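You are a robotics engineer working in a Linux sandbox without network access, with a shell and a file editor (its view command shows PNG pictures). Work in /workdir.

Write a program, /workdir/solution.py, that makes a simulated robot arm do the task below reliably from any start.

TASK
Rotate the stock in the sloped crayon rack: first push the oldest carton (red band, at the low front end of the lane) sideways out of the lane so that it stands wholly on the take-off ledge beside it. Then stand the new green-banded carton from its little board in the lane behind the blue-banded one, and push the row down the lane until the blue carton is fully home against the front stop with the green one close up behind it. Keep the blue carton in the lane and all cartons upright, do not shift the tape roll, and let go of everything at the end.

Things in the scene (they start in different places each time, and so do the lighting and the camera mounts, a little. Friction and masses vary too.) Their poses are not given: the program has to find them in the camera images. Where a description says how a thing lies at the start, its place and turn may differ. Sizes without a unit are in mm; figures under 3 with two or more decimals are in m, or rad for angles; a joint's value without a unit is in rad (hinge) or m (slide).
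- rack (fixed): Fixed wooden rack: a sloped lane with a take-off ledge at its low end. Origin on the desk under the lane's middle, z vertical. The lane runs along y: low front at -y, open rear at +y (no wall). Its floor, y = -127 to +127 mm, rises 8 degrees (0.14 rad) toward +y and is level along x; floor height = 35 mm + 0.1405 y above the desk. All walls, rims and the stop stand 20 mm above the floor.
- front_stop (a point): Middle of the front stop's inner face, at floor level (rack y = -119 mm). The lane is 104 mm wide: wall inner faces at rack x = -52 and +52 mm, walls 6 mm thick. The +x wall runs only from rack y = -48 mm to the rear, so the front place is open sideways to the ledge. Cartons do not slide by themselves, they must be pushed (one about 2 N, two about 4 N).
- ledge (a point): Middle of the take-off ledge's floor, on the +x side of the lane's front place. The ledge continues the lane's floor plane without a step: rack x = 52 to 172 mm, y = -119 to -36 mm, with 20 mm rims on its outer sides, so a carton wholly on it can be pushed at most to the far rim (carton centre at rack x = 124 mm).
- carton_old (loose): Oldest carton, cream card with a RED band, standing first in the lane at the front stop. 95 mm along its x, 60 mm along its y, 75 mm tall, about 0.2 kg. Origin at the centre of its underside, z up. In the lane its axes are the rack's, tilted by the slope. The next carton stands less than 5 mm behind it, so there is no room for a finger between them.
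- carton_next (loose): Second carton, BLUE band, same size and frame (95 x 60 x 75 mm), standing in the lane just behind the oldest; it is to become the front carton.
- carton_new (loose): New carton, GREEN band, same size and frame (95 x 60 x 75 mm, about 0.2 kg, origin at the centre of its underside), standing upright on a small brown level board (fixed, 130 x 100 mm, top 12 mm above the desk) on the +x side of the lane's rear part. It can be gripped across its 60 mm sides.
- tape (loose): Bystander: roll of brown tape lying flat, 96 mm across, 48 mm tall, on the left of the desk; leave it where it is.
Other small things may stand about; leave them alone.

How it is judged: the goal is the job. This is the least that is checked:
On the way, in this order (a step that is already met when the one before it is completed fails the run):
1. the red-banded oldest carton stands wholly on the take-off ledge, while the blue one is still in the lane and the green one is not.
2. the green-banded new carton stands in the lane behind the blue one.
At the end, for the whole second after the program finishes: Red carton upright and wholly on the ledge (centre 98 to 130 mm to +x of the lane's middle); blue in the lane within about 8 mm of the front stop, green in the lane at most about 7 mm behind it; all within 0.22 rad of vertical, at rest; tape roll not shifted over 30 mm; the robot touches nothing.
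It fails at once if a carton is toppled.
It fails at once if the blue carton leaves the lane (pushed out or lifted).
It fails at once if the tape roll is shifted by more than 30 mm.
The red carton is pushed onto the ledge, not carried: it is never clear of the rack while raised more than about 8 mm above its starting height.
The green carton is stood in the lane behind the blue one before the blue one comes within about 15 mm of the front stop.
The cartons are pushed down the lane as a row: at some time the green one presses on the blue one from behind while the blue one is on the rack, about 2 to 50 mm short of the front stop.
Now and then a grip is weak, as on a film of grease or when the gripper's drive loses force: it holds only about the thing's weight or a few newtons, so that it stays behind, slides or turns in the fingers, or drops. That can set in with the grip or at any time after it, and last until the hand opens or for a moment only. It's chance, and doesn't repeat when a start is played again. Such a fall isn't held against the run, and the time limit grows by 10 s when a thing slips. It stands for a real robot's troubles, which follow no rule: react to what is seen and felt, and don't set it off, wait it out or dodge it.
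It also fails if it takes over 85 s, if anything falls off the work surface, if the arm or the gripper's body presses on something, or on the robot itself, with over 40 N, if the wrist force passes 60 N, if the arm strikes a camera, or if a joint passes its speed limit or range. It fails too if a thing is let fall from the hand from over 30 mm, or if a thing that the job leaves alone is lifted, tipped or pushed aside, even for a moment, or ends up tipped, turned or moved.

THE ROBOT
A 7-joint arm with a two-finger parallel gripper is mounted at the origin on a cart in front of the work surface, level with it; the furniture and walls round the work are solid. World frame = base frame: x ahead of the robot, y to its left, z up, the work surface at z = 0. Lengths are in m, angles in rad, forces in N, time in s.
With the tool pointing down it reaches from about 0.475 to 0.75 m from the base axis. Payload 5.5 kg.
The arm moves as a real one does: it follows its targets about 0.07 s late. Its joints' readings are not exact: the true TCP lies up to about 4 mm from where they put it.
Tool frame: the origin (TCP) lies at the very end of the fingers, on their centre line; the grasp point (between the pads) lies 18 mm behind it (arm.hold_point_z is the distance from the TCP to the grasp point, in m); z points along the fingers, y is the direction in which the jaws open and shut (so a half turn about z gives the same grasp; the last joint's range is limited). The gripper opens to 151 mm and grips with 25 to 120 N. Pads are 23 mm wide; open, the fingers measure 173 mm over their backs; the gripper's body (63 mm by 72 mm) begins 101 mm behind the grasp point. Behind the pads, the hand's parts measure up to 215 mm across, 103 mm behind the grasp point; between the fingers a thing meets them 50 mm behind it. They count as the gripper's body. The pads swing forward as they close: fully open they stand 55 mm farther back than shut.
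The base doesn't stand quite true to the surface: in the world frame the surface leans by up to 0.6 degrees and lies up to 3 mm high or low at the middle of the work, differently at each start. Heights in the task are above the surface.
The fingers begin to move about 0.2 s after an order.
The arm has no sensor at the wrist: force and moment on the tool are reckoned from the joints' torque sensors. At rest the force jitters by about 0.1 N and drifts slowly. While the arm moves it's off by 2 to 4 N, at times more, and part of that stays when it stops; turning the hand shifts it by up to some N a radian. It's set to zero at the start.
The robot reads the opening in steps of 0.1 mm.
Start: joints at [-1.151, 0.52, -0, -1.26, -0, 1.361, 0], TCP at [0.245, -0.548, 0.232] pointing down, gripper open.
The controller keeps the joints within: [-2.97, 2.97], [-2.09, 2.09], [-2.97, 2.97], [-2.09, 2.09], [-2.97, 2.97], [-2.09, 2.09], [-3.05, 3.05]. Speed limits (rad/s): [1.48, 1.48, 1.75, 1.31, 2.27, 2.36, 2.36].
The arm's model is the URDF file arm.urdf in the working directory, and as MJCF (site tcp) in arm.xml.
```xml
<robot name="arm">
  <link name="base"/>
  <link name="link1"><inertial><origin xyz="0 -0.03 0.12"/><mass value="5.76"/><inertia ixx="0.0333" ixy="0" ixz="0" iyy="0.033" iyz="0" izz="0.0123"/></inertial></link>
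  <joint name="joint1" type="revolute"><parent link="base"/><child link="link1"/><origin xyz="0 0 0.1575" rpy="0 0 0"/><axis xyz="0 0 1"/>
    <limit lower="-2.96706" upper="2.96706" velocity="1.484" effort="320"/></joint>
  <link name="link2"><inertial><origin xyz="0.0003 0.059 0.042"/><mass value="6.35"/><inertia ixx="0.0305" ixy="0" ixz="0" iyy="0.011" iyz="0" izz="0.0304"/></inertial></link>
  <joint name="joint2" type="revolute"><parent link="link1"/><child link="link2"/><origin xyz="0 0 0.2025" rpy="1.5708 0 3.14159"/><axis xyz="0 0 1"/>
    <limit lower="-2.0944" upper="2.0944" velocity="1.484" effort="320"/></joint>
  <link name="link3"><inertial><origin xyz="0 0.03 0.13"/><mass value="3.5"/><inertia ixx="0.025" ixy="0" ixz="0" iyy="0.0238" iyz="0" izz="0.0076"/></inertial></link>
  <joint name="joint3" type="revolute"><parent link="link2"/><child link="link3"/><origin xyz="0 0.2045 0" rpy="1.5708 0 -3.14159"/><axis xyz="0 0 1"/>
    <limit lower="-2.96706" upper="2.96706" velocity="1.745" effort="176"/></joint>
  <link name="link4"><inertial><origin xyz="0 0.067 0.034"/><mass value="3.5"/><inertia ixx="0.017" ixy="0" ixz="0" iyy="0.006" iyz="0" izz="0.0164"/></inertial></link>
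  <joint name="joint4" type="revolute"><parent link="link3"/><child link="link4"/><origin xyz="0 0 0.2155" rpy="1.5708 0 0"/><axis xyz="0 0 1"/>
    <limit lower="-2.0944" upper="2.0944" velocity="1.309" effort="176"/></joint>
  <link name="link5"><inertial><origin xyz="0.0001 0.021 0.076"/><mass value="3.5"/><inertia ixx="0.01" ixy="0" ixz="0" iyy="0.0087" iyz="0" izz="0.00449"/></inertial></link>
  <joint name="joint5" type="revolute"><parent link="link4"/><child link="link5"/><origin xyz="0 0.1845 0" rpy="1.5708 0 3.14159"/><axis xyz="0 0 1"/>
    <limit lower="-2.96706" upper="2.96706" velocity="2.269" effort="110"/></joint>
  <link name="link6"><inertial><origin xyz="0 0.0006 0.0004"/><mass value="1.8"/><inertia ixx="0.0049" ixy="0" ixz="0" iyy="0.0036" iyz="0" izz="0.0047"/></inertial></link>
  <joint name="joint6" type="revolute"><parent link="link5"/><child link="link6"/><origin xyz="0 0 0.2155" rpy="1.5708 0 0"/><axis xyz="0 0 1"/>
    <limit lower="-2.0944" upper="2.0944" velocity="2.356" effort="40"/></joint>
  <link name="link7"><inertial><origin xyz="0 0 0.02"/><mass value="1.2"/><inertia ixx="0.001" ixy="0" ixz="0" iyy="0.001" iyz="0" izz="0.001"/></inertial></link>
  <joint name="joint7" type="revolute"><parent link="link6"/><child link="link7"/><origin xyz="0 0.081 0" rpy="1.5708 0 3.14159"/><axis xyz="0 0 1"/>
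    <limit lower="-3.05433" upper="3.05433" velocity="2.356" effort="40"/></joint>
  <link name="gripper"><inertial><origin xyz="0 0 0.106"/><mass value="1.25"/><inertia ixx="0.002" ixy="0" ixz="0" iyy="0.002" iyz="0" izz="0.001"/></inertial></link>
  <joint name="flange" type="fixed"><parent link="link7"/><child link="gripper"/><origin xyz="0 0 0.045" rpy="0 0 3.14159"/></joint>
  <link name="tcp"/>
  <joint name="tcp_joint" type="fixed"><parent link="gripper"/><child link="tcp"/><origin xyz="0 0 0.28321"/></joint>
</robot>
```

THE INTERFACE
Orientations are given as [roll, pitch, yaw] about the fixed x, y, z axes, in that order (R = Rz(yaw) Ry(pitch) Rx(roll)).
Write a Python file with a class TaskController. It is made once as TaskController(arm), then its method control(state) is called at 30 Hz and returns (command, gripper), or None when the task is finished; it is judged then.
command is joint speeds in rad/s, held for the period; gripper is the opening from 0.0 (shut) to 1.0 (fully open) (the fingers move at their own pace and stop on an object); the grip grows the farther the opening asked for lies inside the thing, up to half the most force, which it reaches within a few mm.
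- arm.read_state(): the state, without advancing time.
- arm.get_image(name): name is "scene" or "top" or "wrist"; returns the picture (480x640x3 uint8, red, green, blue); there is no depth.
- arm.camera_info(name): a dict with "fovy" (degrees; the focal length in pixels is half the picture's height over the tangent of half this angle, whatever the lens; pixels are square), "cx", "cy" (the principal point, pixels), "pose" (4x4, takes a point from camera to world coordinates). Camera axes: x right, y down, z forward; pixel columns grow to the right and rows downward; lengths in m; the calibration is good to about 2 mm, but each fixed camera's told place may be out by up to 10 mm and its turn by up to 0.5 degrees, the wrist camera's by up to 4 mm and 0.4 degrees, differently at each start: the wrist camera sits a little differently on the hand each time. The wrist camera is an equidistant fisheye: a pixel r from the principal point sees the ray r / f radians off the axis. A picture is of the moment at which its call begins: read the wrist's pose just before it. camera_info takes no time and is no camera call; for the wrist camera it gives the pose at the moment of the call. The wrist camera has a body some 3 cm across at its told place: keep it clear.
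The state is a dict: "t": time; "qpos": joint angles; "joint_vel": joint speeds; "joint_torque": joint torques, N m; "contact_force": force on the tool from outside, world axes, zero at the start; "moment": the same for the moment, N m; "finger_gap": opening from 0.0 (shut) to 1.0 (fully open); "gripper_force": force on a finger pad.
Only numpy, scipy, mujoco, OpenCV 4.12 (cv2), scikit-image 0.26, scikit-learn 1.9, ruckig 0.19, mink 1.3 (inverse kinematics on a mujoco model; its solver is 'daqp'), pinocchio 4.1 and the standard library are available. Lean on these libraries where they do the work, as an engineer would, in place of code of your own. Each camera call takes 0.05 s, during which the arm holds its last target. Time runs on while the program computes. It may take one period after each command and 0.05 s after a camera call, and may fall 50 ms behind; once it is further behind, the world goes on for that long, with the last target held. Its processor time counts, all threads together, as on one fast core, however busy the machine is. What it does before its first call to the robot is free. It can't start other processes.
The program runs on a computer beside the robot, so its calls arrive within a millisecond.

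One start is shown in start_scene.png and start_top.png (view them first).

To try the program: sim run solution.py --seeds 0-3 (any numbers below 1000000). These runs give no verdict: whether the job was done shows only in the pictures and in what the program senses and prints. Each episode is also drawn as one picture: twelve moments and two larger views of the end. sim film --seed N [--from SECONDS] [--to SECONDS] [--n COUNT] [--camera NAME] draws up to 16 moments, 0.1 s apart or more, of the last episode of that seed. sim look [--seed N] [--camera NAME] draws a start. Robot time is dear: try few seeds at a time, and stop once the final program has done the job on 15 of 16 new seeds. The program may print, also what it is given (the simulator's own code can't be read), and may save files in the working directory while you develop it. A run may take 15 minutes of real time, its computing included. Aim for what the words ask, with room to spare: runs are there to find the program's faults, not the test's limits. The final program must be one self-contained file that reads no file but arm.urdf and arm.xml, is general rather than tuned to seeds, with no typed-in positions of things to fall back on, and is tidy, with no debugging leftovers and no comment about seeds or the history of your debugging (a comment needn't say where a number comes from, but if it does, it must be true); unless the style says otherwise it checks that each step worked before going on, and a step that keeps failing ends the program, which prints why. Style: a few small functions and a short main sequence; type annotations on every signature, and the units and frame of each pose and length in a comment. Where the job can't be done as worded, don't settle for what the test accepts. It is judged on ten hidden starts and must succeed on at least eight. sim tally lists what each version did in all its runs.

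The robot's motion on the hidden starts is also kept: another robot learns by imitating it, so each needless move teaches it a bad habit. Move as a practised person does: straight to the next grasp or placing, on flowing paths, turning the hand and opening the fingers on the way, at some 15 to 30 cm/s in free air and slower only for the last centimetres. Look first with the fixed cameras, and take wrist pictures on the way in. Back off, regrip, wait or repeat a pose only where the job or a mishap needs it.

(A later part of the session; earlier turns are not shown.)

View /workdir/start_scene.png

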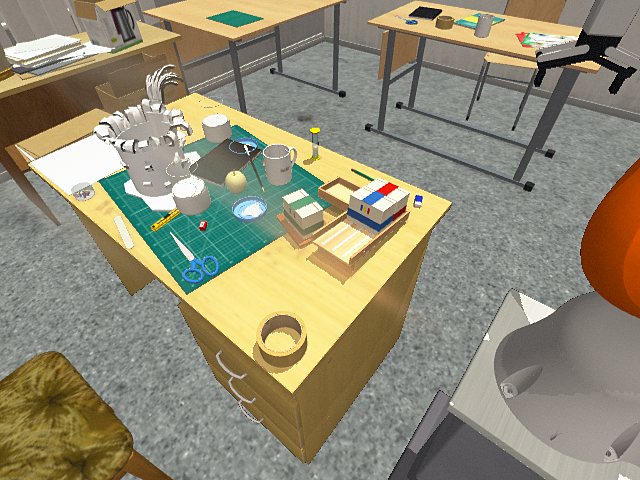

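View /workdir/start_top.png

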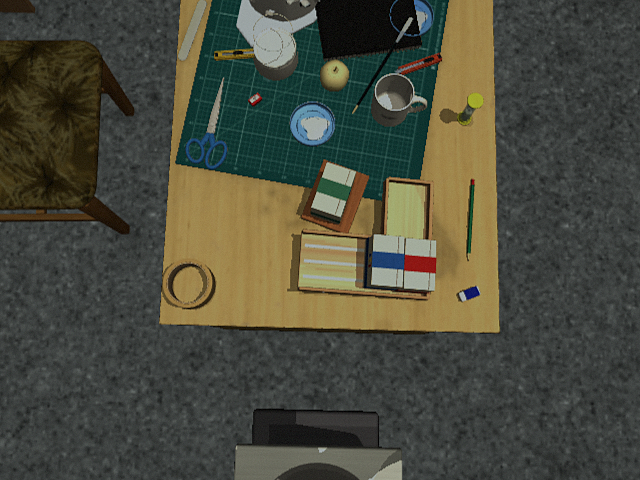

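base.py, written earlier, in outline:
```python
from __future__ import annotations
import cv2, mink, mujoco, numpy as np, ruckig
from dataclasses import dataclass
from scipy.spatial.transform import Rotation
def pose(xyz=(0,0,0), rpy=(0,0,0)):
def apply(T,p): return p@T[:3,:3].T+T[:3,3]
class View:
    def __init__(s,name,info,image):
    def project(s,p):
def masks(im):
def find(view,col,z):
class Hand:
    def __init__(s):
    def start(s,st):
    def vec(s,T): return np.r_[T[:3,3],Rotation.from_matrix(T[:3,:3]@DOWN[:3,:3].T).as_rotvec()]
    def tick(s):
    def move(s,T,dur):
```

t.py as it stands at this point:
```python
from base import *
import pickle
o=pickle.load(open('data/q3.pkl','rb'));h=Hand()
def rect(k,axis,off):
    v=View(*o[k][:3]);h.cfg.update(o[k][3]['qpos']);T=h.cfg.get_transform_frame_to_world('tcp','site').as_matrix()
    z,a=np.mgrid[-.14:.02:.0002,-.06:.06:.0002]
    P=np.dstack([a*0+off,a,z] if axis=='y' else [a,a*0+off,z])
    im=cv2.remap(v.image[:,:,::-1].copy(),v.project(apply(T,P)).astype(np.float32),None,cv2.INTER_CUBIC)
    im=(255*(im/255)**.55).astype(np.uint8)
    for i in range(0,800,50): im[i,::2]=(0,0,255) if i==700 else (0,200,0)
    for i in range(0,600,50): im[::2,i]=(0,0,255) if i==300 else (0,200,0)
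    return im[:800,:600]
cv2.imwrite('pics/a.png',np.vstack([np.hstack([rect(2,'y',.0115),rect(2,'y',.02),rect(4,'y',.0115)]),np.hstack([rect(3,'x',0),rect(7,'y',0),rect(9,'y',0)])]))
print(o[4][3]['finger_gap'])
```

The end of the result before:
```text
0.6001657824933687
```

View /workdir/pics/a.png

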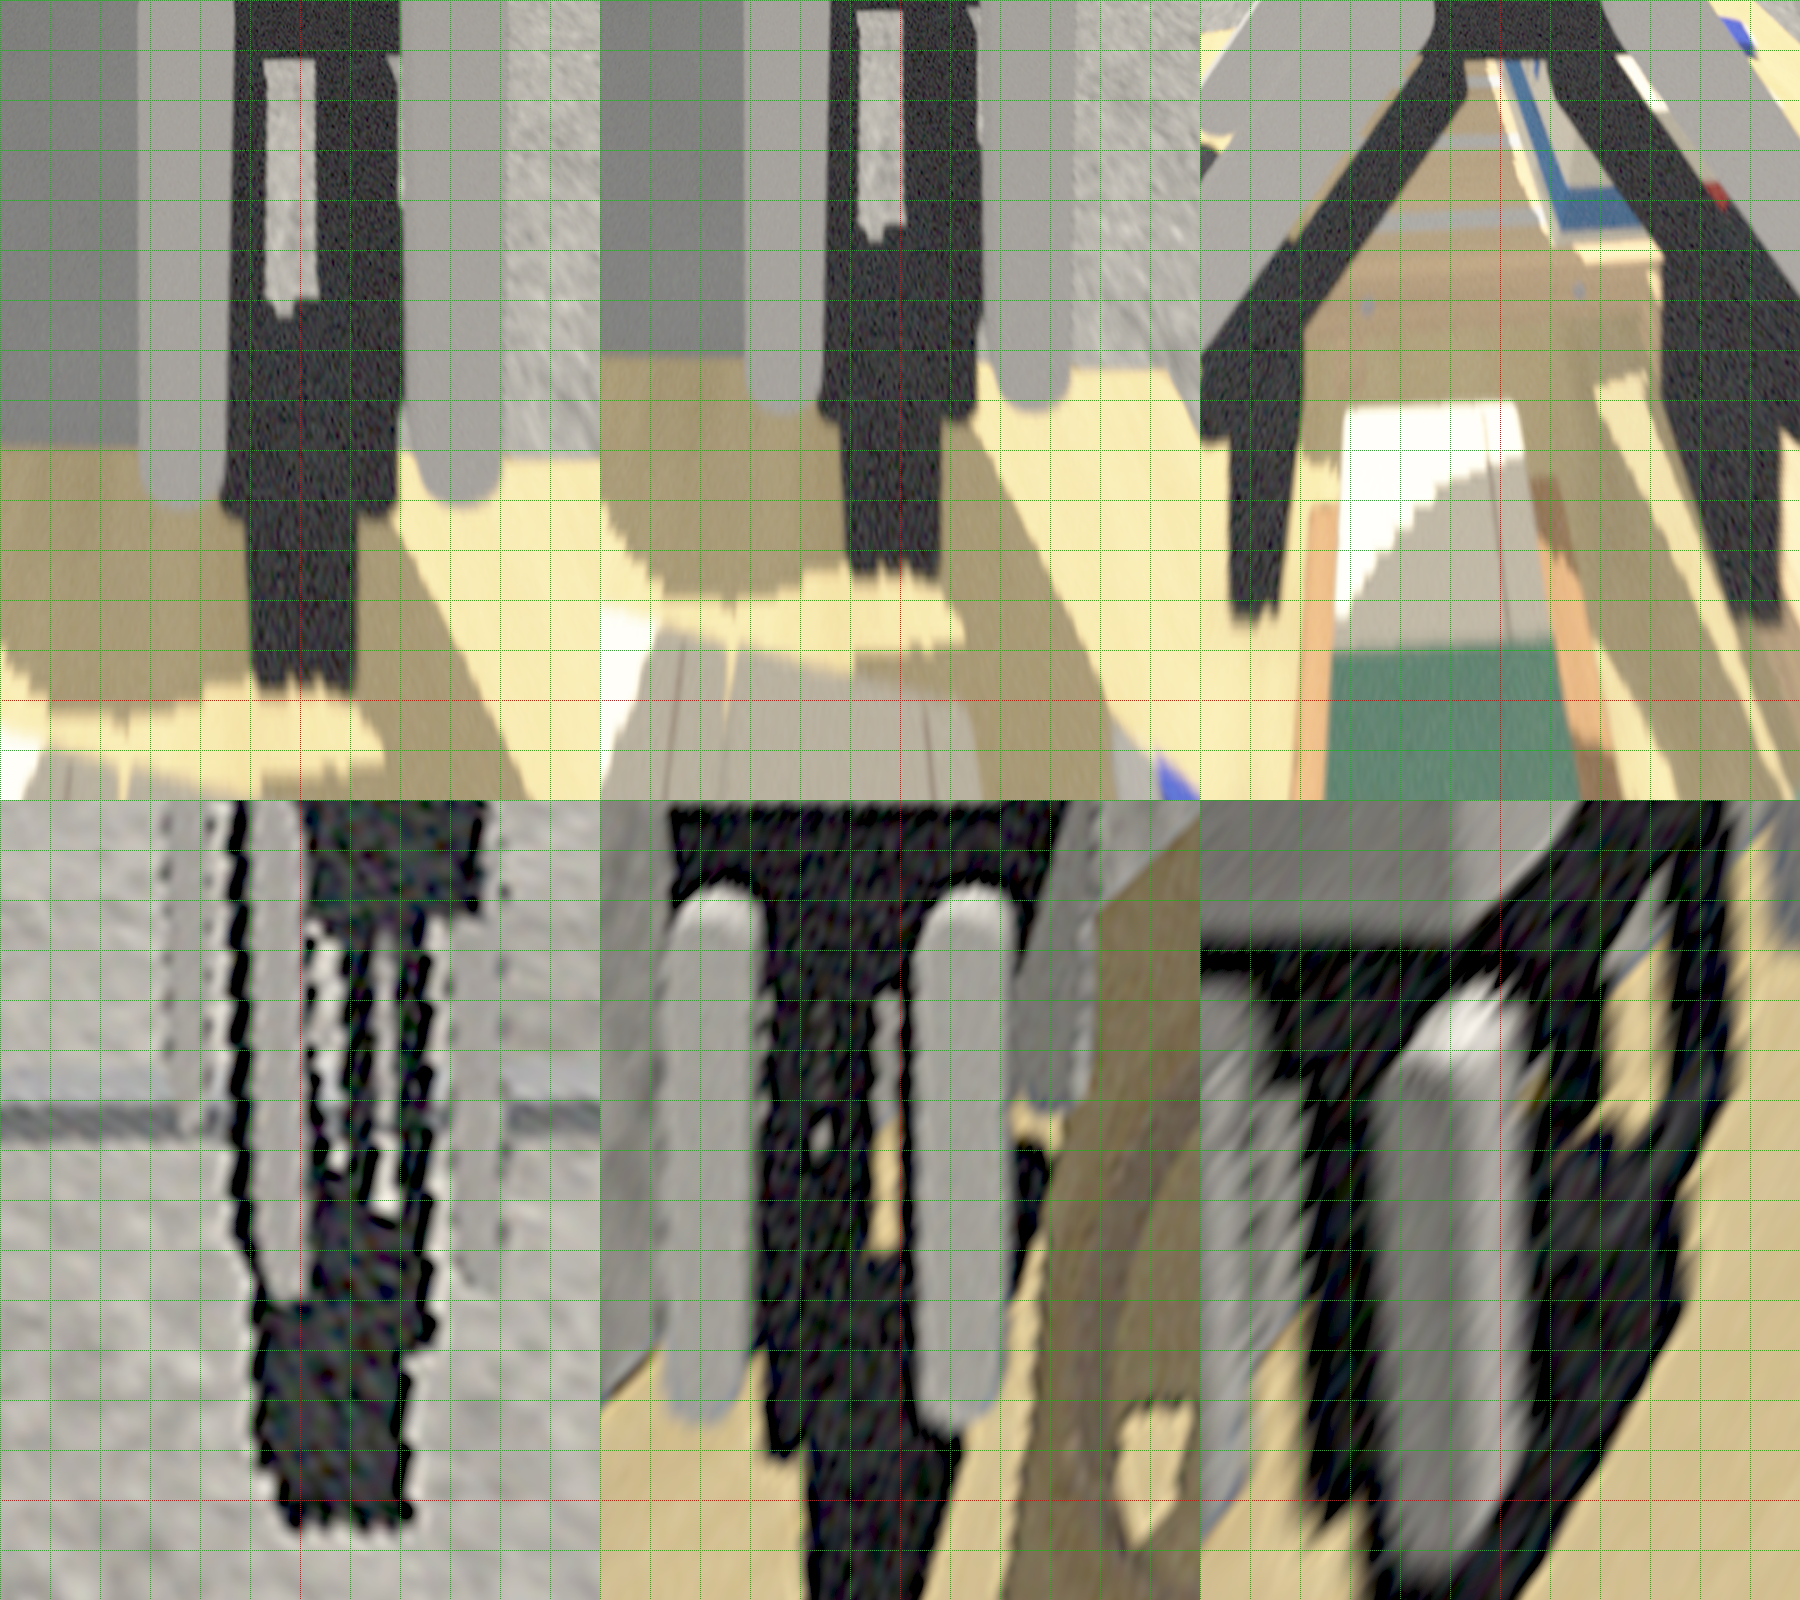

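```bash
cd /workdir; cat > t.py <<'E'
from base import *
import pickle
np.set_printoptions(precision=3,suppress=True,linewidth=200)
tiles=[];W=[]
for i in range(12):
    d=pickle.load(open(f'data/s{i}.pkl','rb'));v=View('top',*d['top'])
    r=[find(v,c,z) for c,z in(('red',.097),('blue',.105),('green',.087))]
    hsv=cv2.cvtColor(cv2.blur(v.image,(5,5)),cv2.COLOR_RGB2HSV)
    G=pose(r[2][1],(0,0,r[2][2]))
    pts=[x[1] for x in r]+[apply(G,np.array([.03,0,0])),np.array([.76,.2,0])]
    w=d['wrist'][1].max(2)[260:310]<55
    a=np.argwhere(w[:,190:240]);b=np.argwhere(w[:,490:540])
    print(i,*[hsv[int(u[1]),int(u[0])] for u in v.project(np.array(pts))],a[:,0].min(),b[:,0].min(),a[:,1].max(),b[:,1].min())
o=pickle.load(open('data/q3.pkl','rb'));v=View(*o[2][:3])
def rect(v,T):
    x,y=np.mgrid[.2:-.08:-.0004,.16:-.16:-.0004]
    im=cv2.remap(v.image[:,:,::-1].copy(),v.project(apply(T,np.dstack([x,y,0*x]))).astype(np.float32),None,cv2.INTER_CUBIC)
    im[::25,::3]=(0,100,0);im[::3,::25]=(0,100,0);im[500]=(0,0,255);im[:,400]=(0,0,255)
    return im[:700,:800]
T=pose((.505,-.093,.035),(.14,0,.02))
G=pose((.646,-.004,.012),(0,0,.17))@pose((0,.03,0),(np.pi/2,-np.pi/2,0))
d=pickle.load(open('data/s3.pkl','rb'))
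cv2.imwrite('pics/a.png',np.vstack([np.hstack([rect(v,T),rect(View(*o[0][:3]),T)]),np.hstack([rect(v,T@pose((0,0,.075))),rect(View('scene',*d['scene']),G)])]))
E
python3 t.py
```

View /workdir/pics/a.png

```text
0 [  1 214 132] [108 182 109] [ 69 123  83] [ 21  62 209] [ 81 157  73] 21 17 34 11
1 [  1 218 130] [107 180 112] [ 67 119  94] [ 25  66 204] [ 80 163  69] 19 18 27 6
2 [  1 217 149] [109 186  96] [ 69 124  82] [ 24  58 211] [ 81 165  74] 19 19 34 10
3 [  1 214 142] [109 185 113] [ 71 120 100] [ 20  53 222] [ 83 158  71] 16 14 32 10
4 [  1 215 180] [107 184 141] [ 68 117 122] [ 84  13 196] [ 87 170  66] 12 10 34 7
5 [  1 218 158] [108 183 139] [ 68 120 119] [ 66  13 190] [ 89 174  63] 8 7 35 10
6 [  3 195 140] [111 136 101] [ 70 106 106] [105  15 171] [ 86 145  58] 18 15 33 13
7 [  1 219 149] [108 189 108] [ 70 120  83] [ 45  18 172] [ 86 166  57] 16 14 30 8
8 [  1 218 181] [107 179 108] [ 67 118 108] [ 55  21 202] [ 87 170  69] 17 16 30 8
9 [  1 218 158] [108 188 118] [ 72 122 117] [ 99  13 203] [ 87 169  68] 17 14 35 13
10 [  2 208 152] [109 153 125] [ 69 110  93] [ 20  66 218] [ 80 143  75] 18 16 29 3
11 [  1 217 133] [108 185 106] [ 72 124  76] [ 21  62 206] [ 80 140  82] 20 19 36 11
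```

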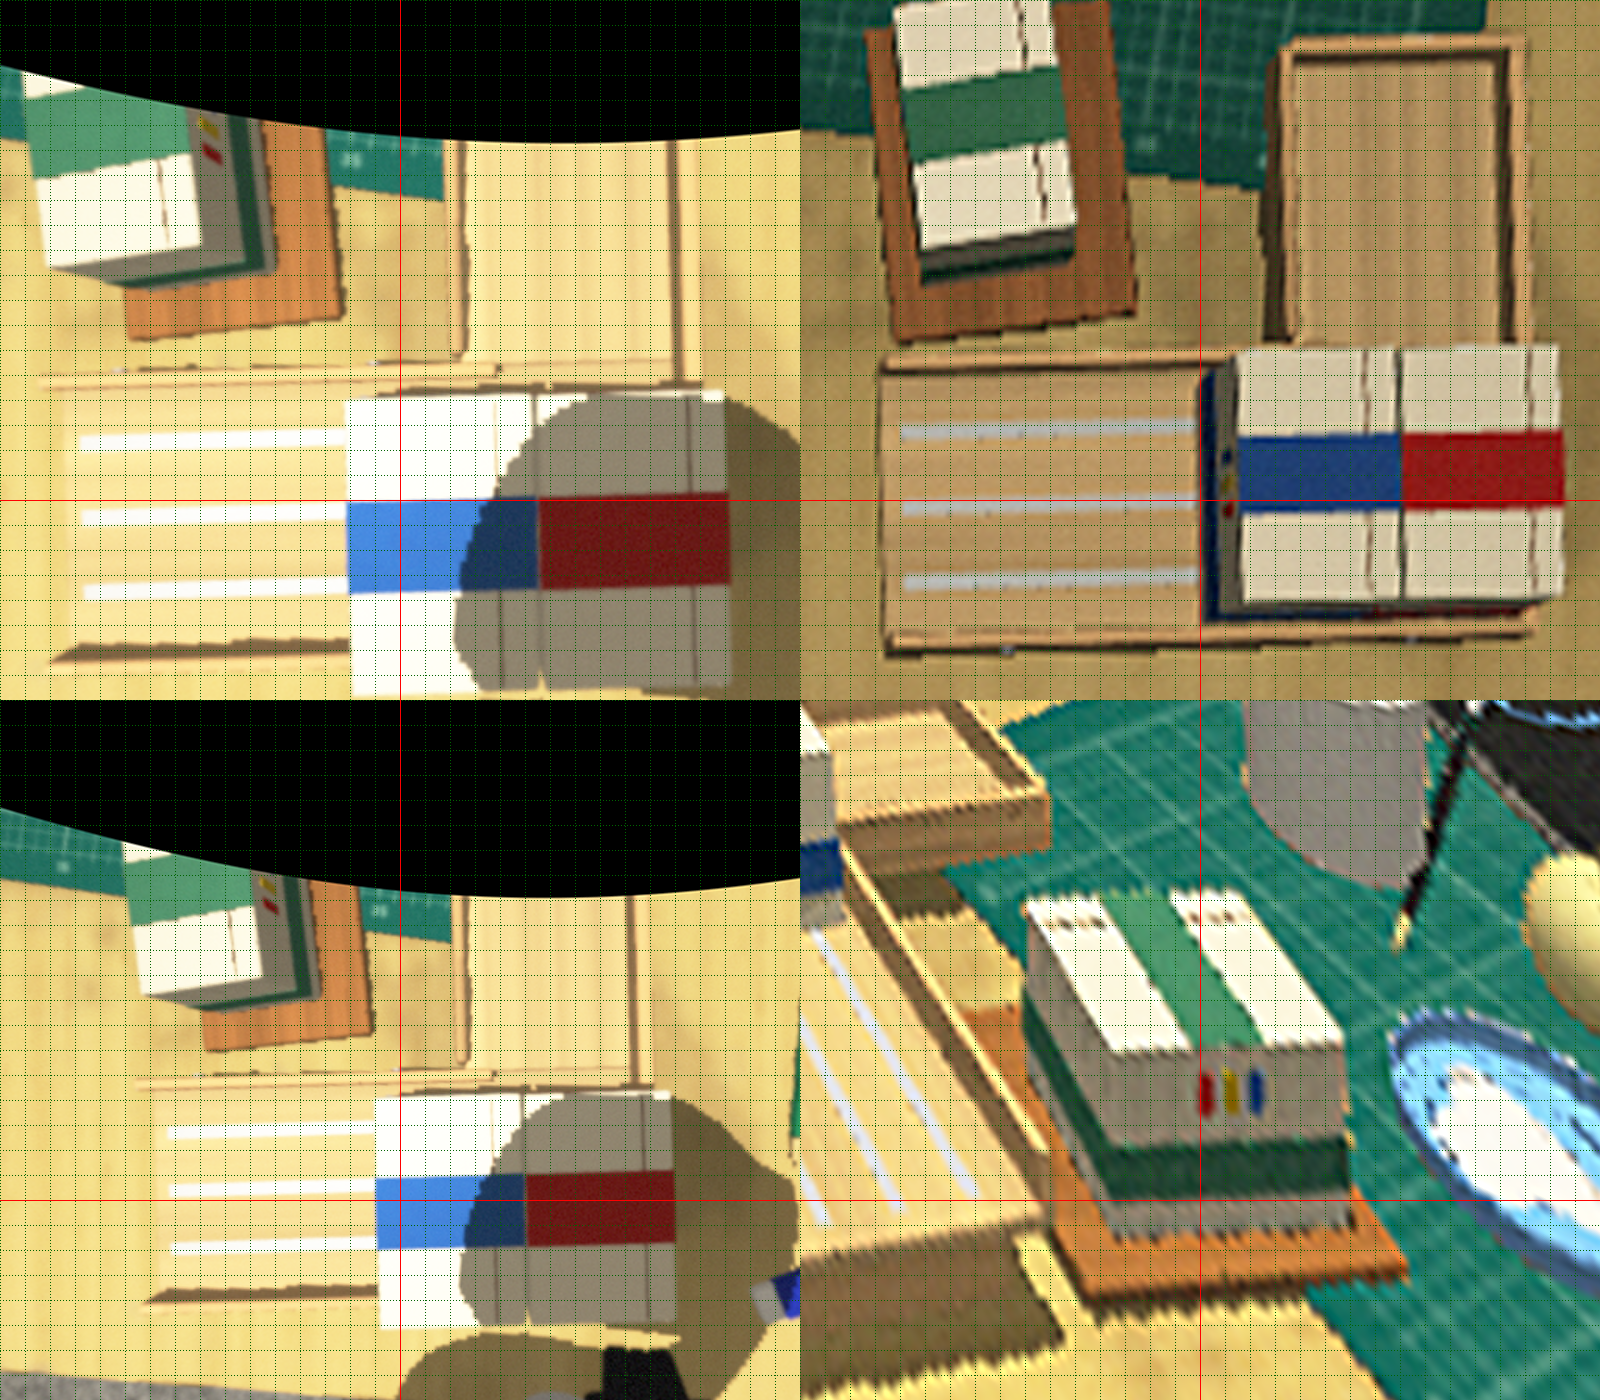

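```bash
cd /workdir; cat > p1.py <<'E'
"""Rotate the stock in the sloped crayon rack: red carton out, green carton in, row pushed home.

Units are m, rad, N and s. A pose is a 4x4 matrix, in the world frame unless its comment says otherwise.
Lane frame: origin in the middle of the lane's floor, x toward the ledge, y up the slope, z normal to the floor.
Carton frame: origin in the middle of the underside, x along the long side, z up.
Tool frame: origin at the shut fingertips, y along the jaws' travel, z along the fingers.
"""
from collections.abc import Callable, Generator, Sequence
from typing import Any

import cv2
import mink
import mujoco
import numpy as np
import ruckig
from scipy.optimize import least_squares
from scipy.spatial.transform import Rotation

cv2.setNumThreads(1)

Pose = np.ndarray
Command = tuple[np.ndarray, float]  # joint speeds (rad/s), gripper opening (0 to 1)
Steps = Generator[Command, None, Any]

LENGTH, DEPTH, HEIGHT = 0.095, 0.060, 0.075  # m, a carton along its x, y, z
TOP_BAND = 0.0143  # m, half width of the band over a carton's top, carton x
SIDE_BAND = (0.0125, 0.0375)  # m, lower and upper edge of the band round its sides, carton z
SLOPE = 0.1396  # rad, of the lane
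FLOOR_Z, BOARD_Z = 0.035, 0.012  # m above the desk: the lane's middle, the board's top
STOP_Y = -0.1202  # m, lane frame: the front stop's face
LEDGE_X = 0.112  # m, lane frame: the middle of the ledge
WALL_X, WALL_Z = 0.052, 0.020  # m, lane frame: the walls' inner faces and tops
PAD_X, PAD_Y = 0.0115, 0.011  # m, tool frame: half a finger's width, a finger's thickness
MAX_GAP, MAX_RETREAT = 0.151, 0.055  # m: full opening, and how far back the tips then stand
PERIOD = 1 / 30  # s


class Failure(Exception):
    """A step did not work and the job cannot go on."""


# ---------------------------------------------------------------- geometry

def pose(x: float = 0, y: float = 0, z: float = 0, roll: float = 0, pitch: float = 0, yaw: float = 0) -> Pose:
    """Pose from a position (m) and fixed-axis angles (rad), in the caller's frame."""
    result = np.eye(4)
    result[:3, :3] = Rotation.from_euler("xyz", (roll, pitch, yaw)).as_matrix()
    result[:3, 3] = x, y, z
    return result


def transform(frame: Pose, points: np.ndarray) -> np.ndarray:
    """Take points (m) from a frame, or from each of a stack of frames, to its parent."""
    return points @ np.swapaxes(frame[..., :3, :3], -1, -2) + frame[..., None, :3, 3]


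def relative(frame: Pose, other: Pose) -> Pose:
    """The pose `other` as seen in `frame`."""
    return np.linalg.inv(frame) @ other


DOWN = pose(roll=np.pi)  # tool pointing down, with its camera on the +x side


# ---------------------------------------------------------------- vision

class View:
    """A picture and the geometry of the camera that took it."""

    def __init__(self, info: dict[str, Any], image: np.ndarray, fisheye: bool) -> None:
        self.image, self.fisheye = image, fisheye
        self.pose = np.array(info["pose"])
        self.focal = image.shape[0] / 2 / np.tan(np.radians(info["fovy"]) / 2)  # px
        self.centre = np.array([info["cx"], info["cy"]])  # px
        hue, sat, val = cv2.split(cv2.cvtColor(cv2.blur(image, (3, 3)), cv2.COLOR_RGB2HSV))
        vivid = (sat > 70) & (val > 35)
        self.masks = {"red": vivid & ((hue < 6) | (hue > 170)), "green": vivid & (hue > 52) & (hue < 78),
                      "blue": vivid & (hue > 100) & (hue < 120), "card": (sat < 90) & (val > 50)}

    def project(self, points: np.ndarray) -> np.ndarray:
        """Pixels of world points (m)."""
        local = (points - self.pose[:3, 3]) @ self.pose[:3, :3]
        radius = np.hypot(local[..., 0], local[..., 1]) + 1e-9
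        scale = np.arctan2(radius, local[..., 2]) / radius if self.fisheye else 1 / local[..., 2]
        return self.centre + self.focal * scale[..., None] * local[..., :2]

    def lift(self, pixel: np.ndarray, height: float) -> np.ndarray:
        """World point (m) seen at a pixel, given its world height (m)."""
        ray = (pixel - self.centre) / self.focal
        angle = np.linalg.norm(ray) + 1e-9
        ray = self.pose[:3, :3] @ np.append(ray * (np.tan(angle) / angle if self.fisheye else 1), 1)
        return self.pose[:3, 3] + ray * (height - self.pose[2, 3]) / ray[2]


CUES = ("red", "green", "blue", "pale", "light", "dark")


def cue_values(rgb: np.ndarray) -> np.ndarray:
    """How strongly colours show each of CUES, along a new first axis."""
    low, high = rgb.min(-1) + 10, rgb.max(-1) + 10
    shares = 2 * (rgb + 10) / (rgb + 10).sum(-1, keepdims=True)
    return np.stack([*np.moveaxis(shares, -1, 0), 2 * low / high, np.log(low) / 2, -np.log(high) / 4])


def outline(frame: Pose, half_x: float, half_y: float, cue: str, sides: Sequence[int] = range(4)) -> np.ndarray:
    """Short edge pieces round a rectangle (m) in the xy plane of `frame`, which shows `cue` inside.

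    Sides count from +x toward +y. A row holds start, end and face normal in the thing's frame, then the cue.
    """
    corners = transform(frame, np.array([[1, -1, 0], [1, 1, 0], [-1, 1, 0], [-1, -1, 0]]) * (half_x, half_y, 0))
    rows = []
    for side in sides:
        start, end = corners[side], corners[(side + 1) % 4]
        count = max(1, round(np.linalg.norm(end - start) / 0.010))
        knots = start + np.linspace(0.06, 0.94, count + 1)[:, None] * (end - start)
        rows += [[*a, *b, *frame[:3, 2], CUES.index(cue)] for a, b in zip(knots, knots[1:])]
    return np.array(rows)


def carton_edges(colour: str) -> np.ndarray:
    """Edge pieces of a carton's top and bands, carton frame."""
    parts = [outline(pose(z=HEIGHT), LENGTH / 2, DEPTH / 2, "light"),
             outline(pose(z=HEIGHT), TOP_BAND, DEPTH / 2, colour)]
    parts[0] = parts[0][np.abs(parts[0][:, 0] + parts[0][:, 3]) > 2 * TOP_BAND]
    for quarter, (width, across) in enumerate([(LENGTH, DEPTH), (DEPTH, LENGTH)] * 2):
        face = pose(yaw=quarter * np.pi / 2) @ pose(y=-across / 2, z=np.mean(SIDE_BAND), roll=np.pi / 2)
        parts.append(outline(face, width / 2, np.ptp(SIDE_BAND) / 2, colour, sides=(1, 3)))
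    return np.vstack(parts)


CARTON_EDGES = {colour: carton_edges(colour) for colour in CUES[:3]}
# The rear halves of the three pale strips on the floor, lane frame.
LANE_EDGES = np.vstack([outline(pose(x, 0.085), 0.003, 0.035, "pale", sides=(0, 1, 1, 2)) for x in (-0.03, 0, 0.03)])
# The tips and backs of the fully open fingers, on their camera side, tool frame.
FINGER_EDGES = np.vstack([
    outline(pose(PAD_X, sign * (MAX_GAP + PAD_Y) / 2, -MAX_RETREAT - 0.015, pitch=np.pi / 2),
            0.013, PAD_Y / 2, "dark", sides=(2, 2, back)) for sign, back in ((1, 1), (-1, 3))])


def find_edges(view: View, edges: np.ndarray, guess: Pose, reach: int) -> tuple[np.ndarray, ...]:
    """Look for each visible edge piece within `reach` px of where `guess` puts it.

    Returns the pieces' middles (m, the thing's frame), normals and found places (px), and whether each was found.
    """
    points = transform(guess, np.linspace(edges[:, :3], edges[:, 3:6], 5, axis=1))
    pixels = view.project(points)
    sight = view.pose[:3, 3] - points[:, 2]
    facing = np.sum(sight * (edges[:, 6:9] @ guess[:3, :3].T), axis=1) > 0.2 * np.linalg.norm(sight, axis=1)
    visible = facing & np.all((pixels > 3) & (pixels < np.array(view.image.shape[1::-1]) - 4), axis=(1, 2))
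    inward = (pixels[:, -1] - pixels[:, 0])[:, ::-1] * (1, -1)
    inward /= np.linalg.norm(inward, axis=1, keepdims=True) + 1e-9
    offsets = np.arange(-reach - 2, reach + 2.1, 0.5)
    probes = (pixels[:, :, None] + offsets[:, None] * inward[:, None, None]).astype(np.float32)
    profile = cv2.remap(view.image, probes.reshape(-1, len(offsets), 2), None, cv2.INTER_LINEAR,
                        borderMode=cv2.BORDER_REPLICATE).reshape(len(edges), 5, -1, 3).mean(axis=1)
    cue = cue_values(profile)[edges[:, 9].astype(int), np.arange(len(edges))]
    slope = np.linalg.norm(profile[:, 5:-3] - profile[:, 3:-5], axis=2)
    offsets = offsets[4:-4]
    merit = slope * (cue[:, 7:-1] - cue[:, 1:-7] > 0.06) * np.exp(-0.5 * (offsets / reach) ** 2)
    weight = slope ** 2 * (np.abs(offsets - offsets[merit.argmax(axis=1), None]) <= 1.5) + 1e-9
    places = pixels[:, 2] + inward * (weight @ offsets / weight.sum(axis=1))[:, None]
    middles = (edges[:, :3] + edges[:, 3:6]) / 2
    return middles[visible], inward[visible], places[visible], merit.max(axis=1)[visible] > 4


def fit(views: Sequence[View], edges: np.ndarray, guess: Pose, spread: Sequence[float]) -> tuple[Pose, float]:
    """Fit a thing's edges to pictures; returns its pose and the share of its edges found where that puts them.

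    `spread` is how far the guess may be off: x, y, z (m), roll, pitch, yaw (rad) in the thing's own frame.
    """
    def misses(step: np.ndarray) -> np.ndarray:
        trial = guess @ pose(*step * spread)
        return np.concatenate([np.sum((view.project(transform(trial, middles)) - places) * inward, axis=1)[found]
                               for view, (middles, inward, places, found) in zip(views, matches)])

    def cost(step: np.ndarray) -> np.ndarray:
        miss = misses(step) / 0.6
        return np.append(np.sign(miss) * np.sqrt(np.log1p(miss ** 2)), step)

    step = np.zeros(6)
    scales = [view.focal / np.linalg.norm(view.pose[:3, 3] - guess[:3, 3]) for view in views]  # px/m
    for reach in (0.008, 0.004, 0.002):  # m
        matches = [find_edges(view, edges, guess @ pose(*step * spread), max(3, round(reach * scale)))
                   for view, scale in zip(views, scales)]
        step = least_squares(cost, step, method="lm", ftol=1e-3, x_scale=1.0).x
    expected = sum(len(match[0]) for match in matches)
    return guess @ pose(*step * spread), np.sum(np.abs(misses(step)) < 1.2) / max(expected, 1)


def carton_skin() -> tuple[np.ndarray, np.ndarray, np.ndarray]:
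    """Points (m, carton frame) spread over a carton's faces, their normals, and which of them lie on a band."""
    cells = np.mgrid[-3:4, -3:4, -3:4].reshape(3, -1).T
    cells = cells[np.sum(np.abs(cells) == 3, axis=1) == 1]
    points = np.clip(cells / 5, -0.5, 0.5) * (LENGTH, DEPTH, HEIGHT) + (0, 0, HEIGHT / 2)
    on_top = (cells[:, 2] == 3) & (np.abs(points[:, 0]) < TOP_BAND)
    return points, np.fix(cells / 3), on_top | (points[:, 2] > SIDE_BAND[0]) & (points[:, 2] < SIDE_BAND[1])


SKIN, SKIN_NORMALS, SKIN_BANDED = carton_skin()


def likeness(view: View, colour: str, candidates: np.ndarray) -> np.ndarray:
    """For a stack of carton poses, how well each one's band and card match the picture (0 to 1)."""
    pixels = view.project(transform(candidates, SKIN)).astype(np.float32)
    eye = np.einsum("nij,ni->nj", candidates[:, :3, :3], view.pose[:3, 3] - candidates[:, :3, 3])
    facing = np.maximum(eye @ SKIN_NORMALS.T - np.sum(SKIN * SKIN_NORMALS, axis=1), 0)
    score = np.ones(len(candidates))
    for name, part in ((colour, SKIN_BANDED), ("card", ~SKIN_BANDED)):
        hits = cv2.remap(view.masks[name].view(np.uint8), pixels, None, cv2.INTER_NEAREST)
        score *= (hits * facing) @ part / (facing @ part + 1e-9)
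    return score


def spot(view: View, colour: str, stance: Pose, turns: Sequence[float]) -> Pose:
    """Rough pose of a carton found by its top band, standing as high as `stance` and turned from it by one of `turns`."""
    _, _, stats, centres = cv2.connectedComponentsWithStats(
        cv2.erode(view.masks[colour].view(np.uint8), np.ones((5, 5), np.uint8)))
    top = stance @ pose(z=HEIGHT)
    turned = np.array([stance @ pose(yaw=turn) for turn in turns])
    candidates = [pose(*view.lift(centres[blob], top[2, 3]) - top[:3, 3]) @ turned
                  for blob in 1 + np.argsort(-stats[1:, cv2.CC_STAT_AREA])[:10]]
    candidates = np.concatenate([turned, *candidates])
    scores = likeness(view, colour, candidates)
    if scores.max() < 0.4:
        raise Failure(f"the {colour} carton is not to be seen")
    return candidates[scores.argmax()]


STANDING = (0.005, 0.005, 0.002, 0.003, 0.003, 0.08)  # spread (see fit) of a thing on a known floor


def find_lane(view: View, guess: Pose, turns: Sequence[float]) -> tuple[Pose, Pose, Pose]:
    """Poses of the lane and of the red and blue cartons that stand at its front."""
    red, blue = (fit([view], CARTON_EDGES[colour], spot(view, colour, guess @ pose(y=y), turns), STANDING)[0]
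                 for colour, y in (("red", STOP_Y + DEPTH / 2), ("blue", STOP_Y + 1.5 * DEPTH)))
    behind = relative(red, blue)[1, 3] + STOP_Y + DEPTH / 2  # m, the blue carton's lane y
    lane, support = fit([view], LANE_EDGES, blue @ pose(y=-behind), STANDING)
    if support < 0.5:
        raise Failure("the lane is not to be seen behind the blue carton")
    return lane, red, blue
E
cat > vis.py <<'E'
import cv2,numpy as np
from scipy.spatial.transform import Rotation
np.set_printoptions(precision=1,suppress=True,linewidth=200)
def s(T): return np.r_[T[:3,3]*1000,Rotation.from_matrix(T[:3,:3]).as_euler('xyz',degrees=True)]
def draw(v,items,k=2):
    im=cv2.resize(v.image[:,:,::-1],None,fx=k,fy=k,interpolation=cv2.INTER_CUBIC)
    for E,T in items:
        for e in E:
            P=e[:6].reshape(2,3)@T[:3,:3].T+T[:3,3]
            if (v.pose[:3,3]-P[0])@(T[:3,:3]@e[6:9])<0: continue
            a,b=(((v.project(P)+.5)*k-.5)*16).astype(int);cv2.line(im,tuple(map(int,a)),tuple(map(int,b)),(255,0,255),1,cv2.LINE_AA,4)
    return im
E
cat > t.py <<'E'
from p1 import *
from vis import *
import pickle,time
M=[]
for i in range(12):
    d=pickle.load(open(f'data/s{i}.pkl','rb'));t=time.time();v=View(*d['top'],False);tr=np.radians(np.arange(-90,90,5))
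    L,r,b=find_lane(v,pose(z=FLOOR_Z,roll=SLOPE),tr)
    g,q=fit([v],CARTON_EDGES['green'],spot(v,'green',pose(z=BOARD_Z),tr),STANDING)
    w=View(*d['wrist'],True)
    m=mujoco.MjModel.from_xml_path('arm.xml');c=mink.Configuration(m,d['st']['qpos']);T=c.get_transform_frame_to_world('tcp','site').as_matrix()
    F,qf=fit([w],FINGER_EDGES,T,(.003,.003,.003,.003,.003,.003));M.append(s(relative(T,F)))
    print(i,s(L),s(relative(L,r))[[0,1,2,5]],s(relative(L,b))[[0,1,2,5]],s(relative(L,g))[[0,1,5]],round(q,2),M[-1],round(qf,2),round(time.time()-t,3))
    if i==3: a=draw(v,[(LANE_EDGES,L),(CARTON_EDGES['red'],r),(CARTON_EDGES['red'],g)]);a2=draw(w,[(FINGER_EDGES,F)]);L3=L;g3=g
print(np.mean(M,0),np.std(M,0))
o=pickle.load(open('data/q3.pkl','rb'));v=View(*o[2][1:3],True);t=time.time()
L,r,b=find_lane(v,L3,[0]);print(s(L),s(relative(L,r)),s(relative(L,b)),time.time()-t)
a3=draw(v,[(LANE_EDGES,L),(CARTON_EDGES['red'],r),(CARTON_EDGES['red'],b)])
v=View(*o[4][1:3],True);g0=L@relative(L3,g3);g,q=fit([v],CARTON_EDGES['green'],spot(v,'green',g0,[0]),STANDING);print(s(g0),s(g),q)
cv2.imwrite('pics/a.png',np.vstack([np.hstack([a,a2]),np.hstack([a3,draw(v,[(CARTON_EDGES['green'],g)])])]))
E
python3 t.py
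```

View /workdir/pics/a.png

```text
0 [ 548.2 -116.3   35.9    7.7    1.9  -14.3] [  0.  -89.3  -0.8  -0.1] [ -0.7 -28.6  -0.5  -0.1] [150.1  40.9 -20.5] 1.0 [-3.   2.4  2.6  0.1  0.  -0.1] 1.0 0.045
1 [493.2  53.9  34.7   7.8  -1.7  12.6] [  1.4 -95.8   0.2   0.3] [  2.  -35.4   0.4   0.3] [142.4  64.1  11.8] 1.0 [-2.6 -1.1  3.2  0.   0.  -0.1] 1.0 0.041
2 [507.9 -20.8  36.8   7.8   1.6 -11.6] [ -2.1 -98.   -0.5  -0.3] [ -5.1 -37.1  -0.5  -0. ] [143.5  47.    9.4] 1.0 [-4.   2.1  4.1 -0.1  0.   0.2] 1.0 0.041
3 [504.7 -85.5  36.5   8.1  -0.4   2.5] [ -2.7 -96.6  -0.1  -0.2] [ -2.3 -35.1  -0.   -0.3] [144.8  71.2   5.4] 1.0 [-0.7  1.5  2.7  0.   0.  -0.1] 1.0 0.039
4 [480.1  33.7  35.1   8.   -0.3   2. ] [ -1.2 -94.9   0.2  -0.1] [  1.5 -34.3   0.3  -0. ] [142.7  71.6   3.4] 1.0 [-0.4  1.6  7.2  0.1  0.  -0.1] 1.0 0.038
5 [524.1  12.9  35.3   7.9   0.9  -6.6] [ -3.7 -95.2  -0.1  -0. ] [ -3.8 -34.8  -0.    0.1] [148.2  58.3  21.4] 1.0 [ 1.5  2.3  5.2  0.  -0.  -0. ] 1.0 0.041
6 [491.4 -61.5  35.5   8.    0.5  -3.3] [  2.6 -89.1  -0.2   0.1] [ -1.3 -28.1  -0.2   0.1] [141.2  94.7  18.3] 0.93 [-0.9  2.6  1.1  0.   0.  -0.1] 1.0 0.037
7 [488.7 -41.   35.6   7.9   1.   -7.4] [ -3.7 -89.1  -0.6  -0.2] [ -0.5 -28.5  -0.4  -0.3] [141.1  60.6   0.7] 1.0 [-1.2  0.6  3.1  0.1  0.  -0.1] 1.0 0.036
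8 [509.5  48.9  34.7   7.9  -1.1   7.9] [  3.8 -89.   -0.1   0.3] [  0.8 -28.1  -0.    0.2] [143.6  56.8 -12.8] 1.0 [-2.1  0.3  3.1 -0.1  0.   0.2] 1.0 0.038
9 [501.9 -95.4  35.7   8.   -1.1   7.9] [  1.9 -97.2   0.1   0.1] [  3.4 -35.6   0.3  -0.1] [148.6  46.7  17. ] 1.0 [-0.6  3.1  3.1 -0.   0.   0. ] 0.9 0.038
10 [533.7 -54.7  35.4   7.9   1.4 -10.1] [ -1.6 -95.8   0.1   0. ] [  0.6 -35.4   0.1  -0.2] [151.4  63.7  14.2] 0.98 [-3.5 -1.1  5.9  0.   0.  -0.1] 1.0 0.038
11 [478.8 -30.8  34.7   7.8   1.8 -13.2] [ -4.5 -87.5  -0.3  -0.3] [ -4.5 -26.9  -0.3  -0.5] [137.5  77.6  -9.9] 0.94 [-4.1  2.8  4.6 -0.   0.   0.1] 1.0 0.038
[-1.8  1.4  3.8  0.   0.  -0. ] [1.6 1.4 1.6 0.  0.  0.1]
[500.7 -84.2  33.7   8.1  -0.4   2.7] [ -2.  -88.7   0.    0.    0.    0.1] [ -1.7 -28.6  -0.7  -0.   -0.   -0.2] 0.021337270736694336
[641.9  -2.   10.1  -0.   -0.    8.2] [643.1   3.3  10.5  -0.    0.    8.6] 0.8571428571428571
```

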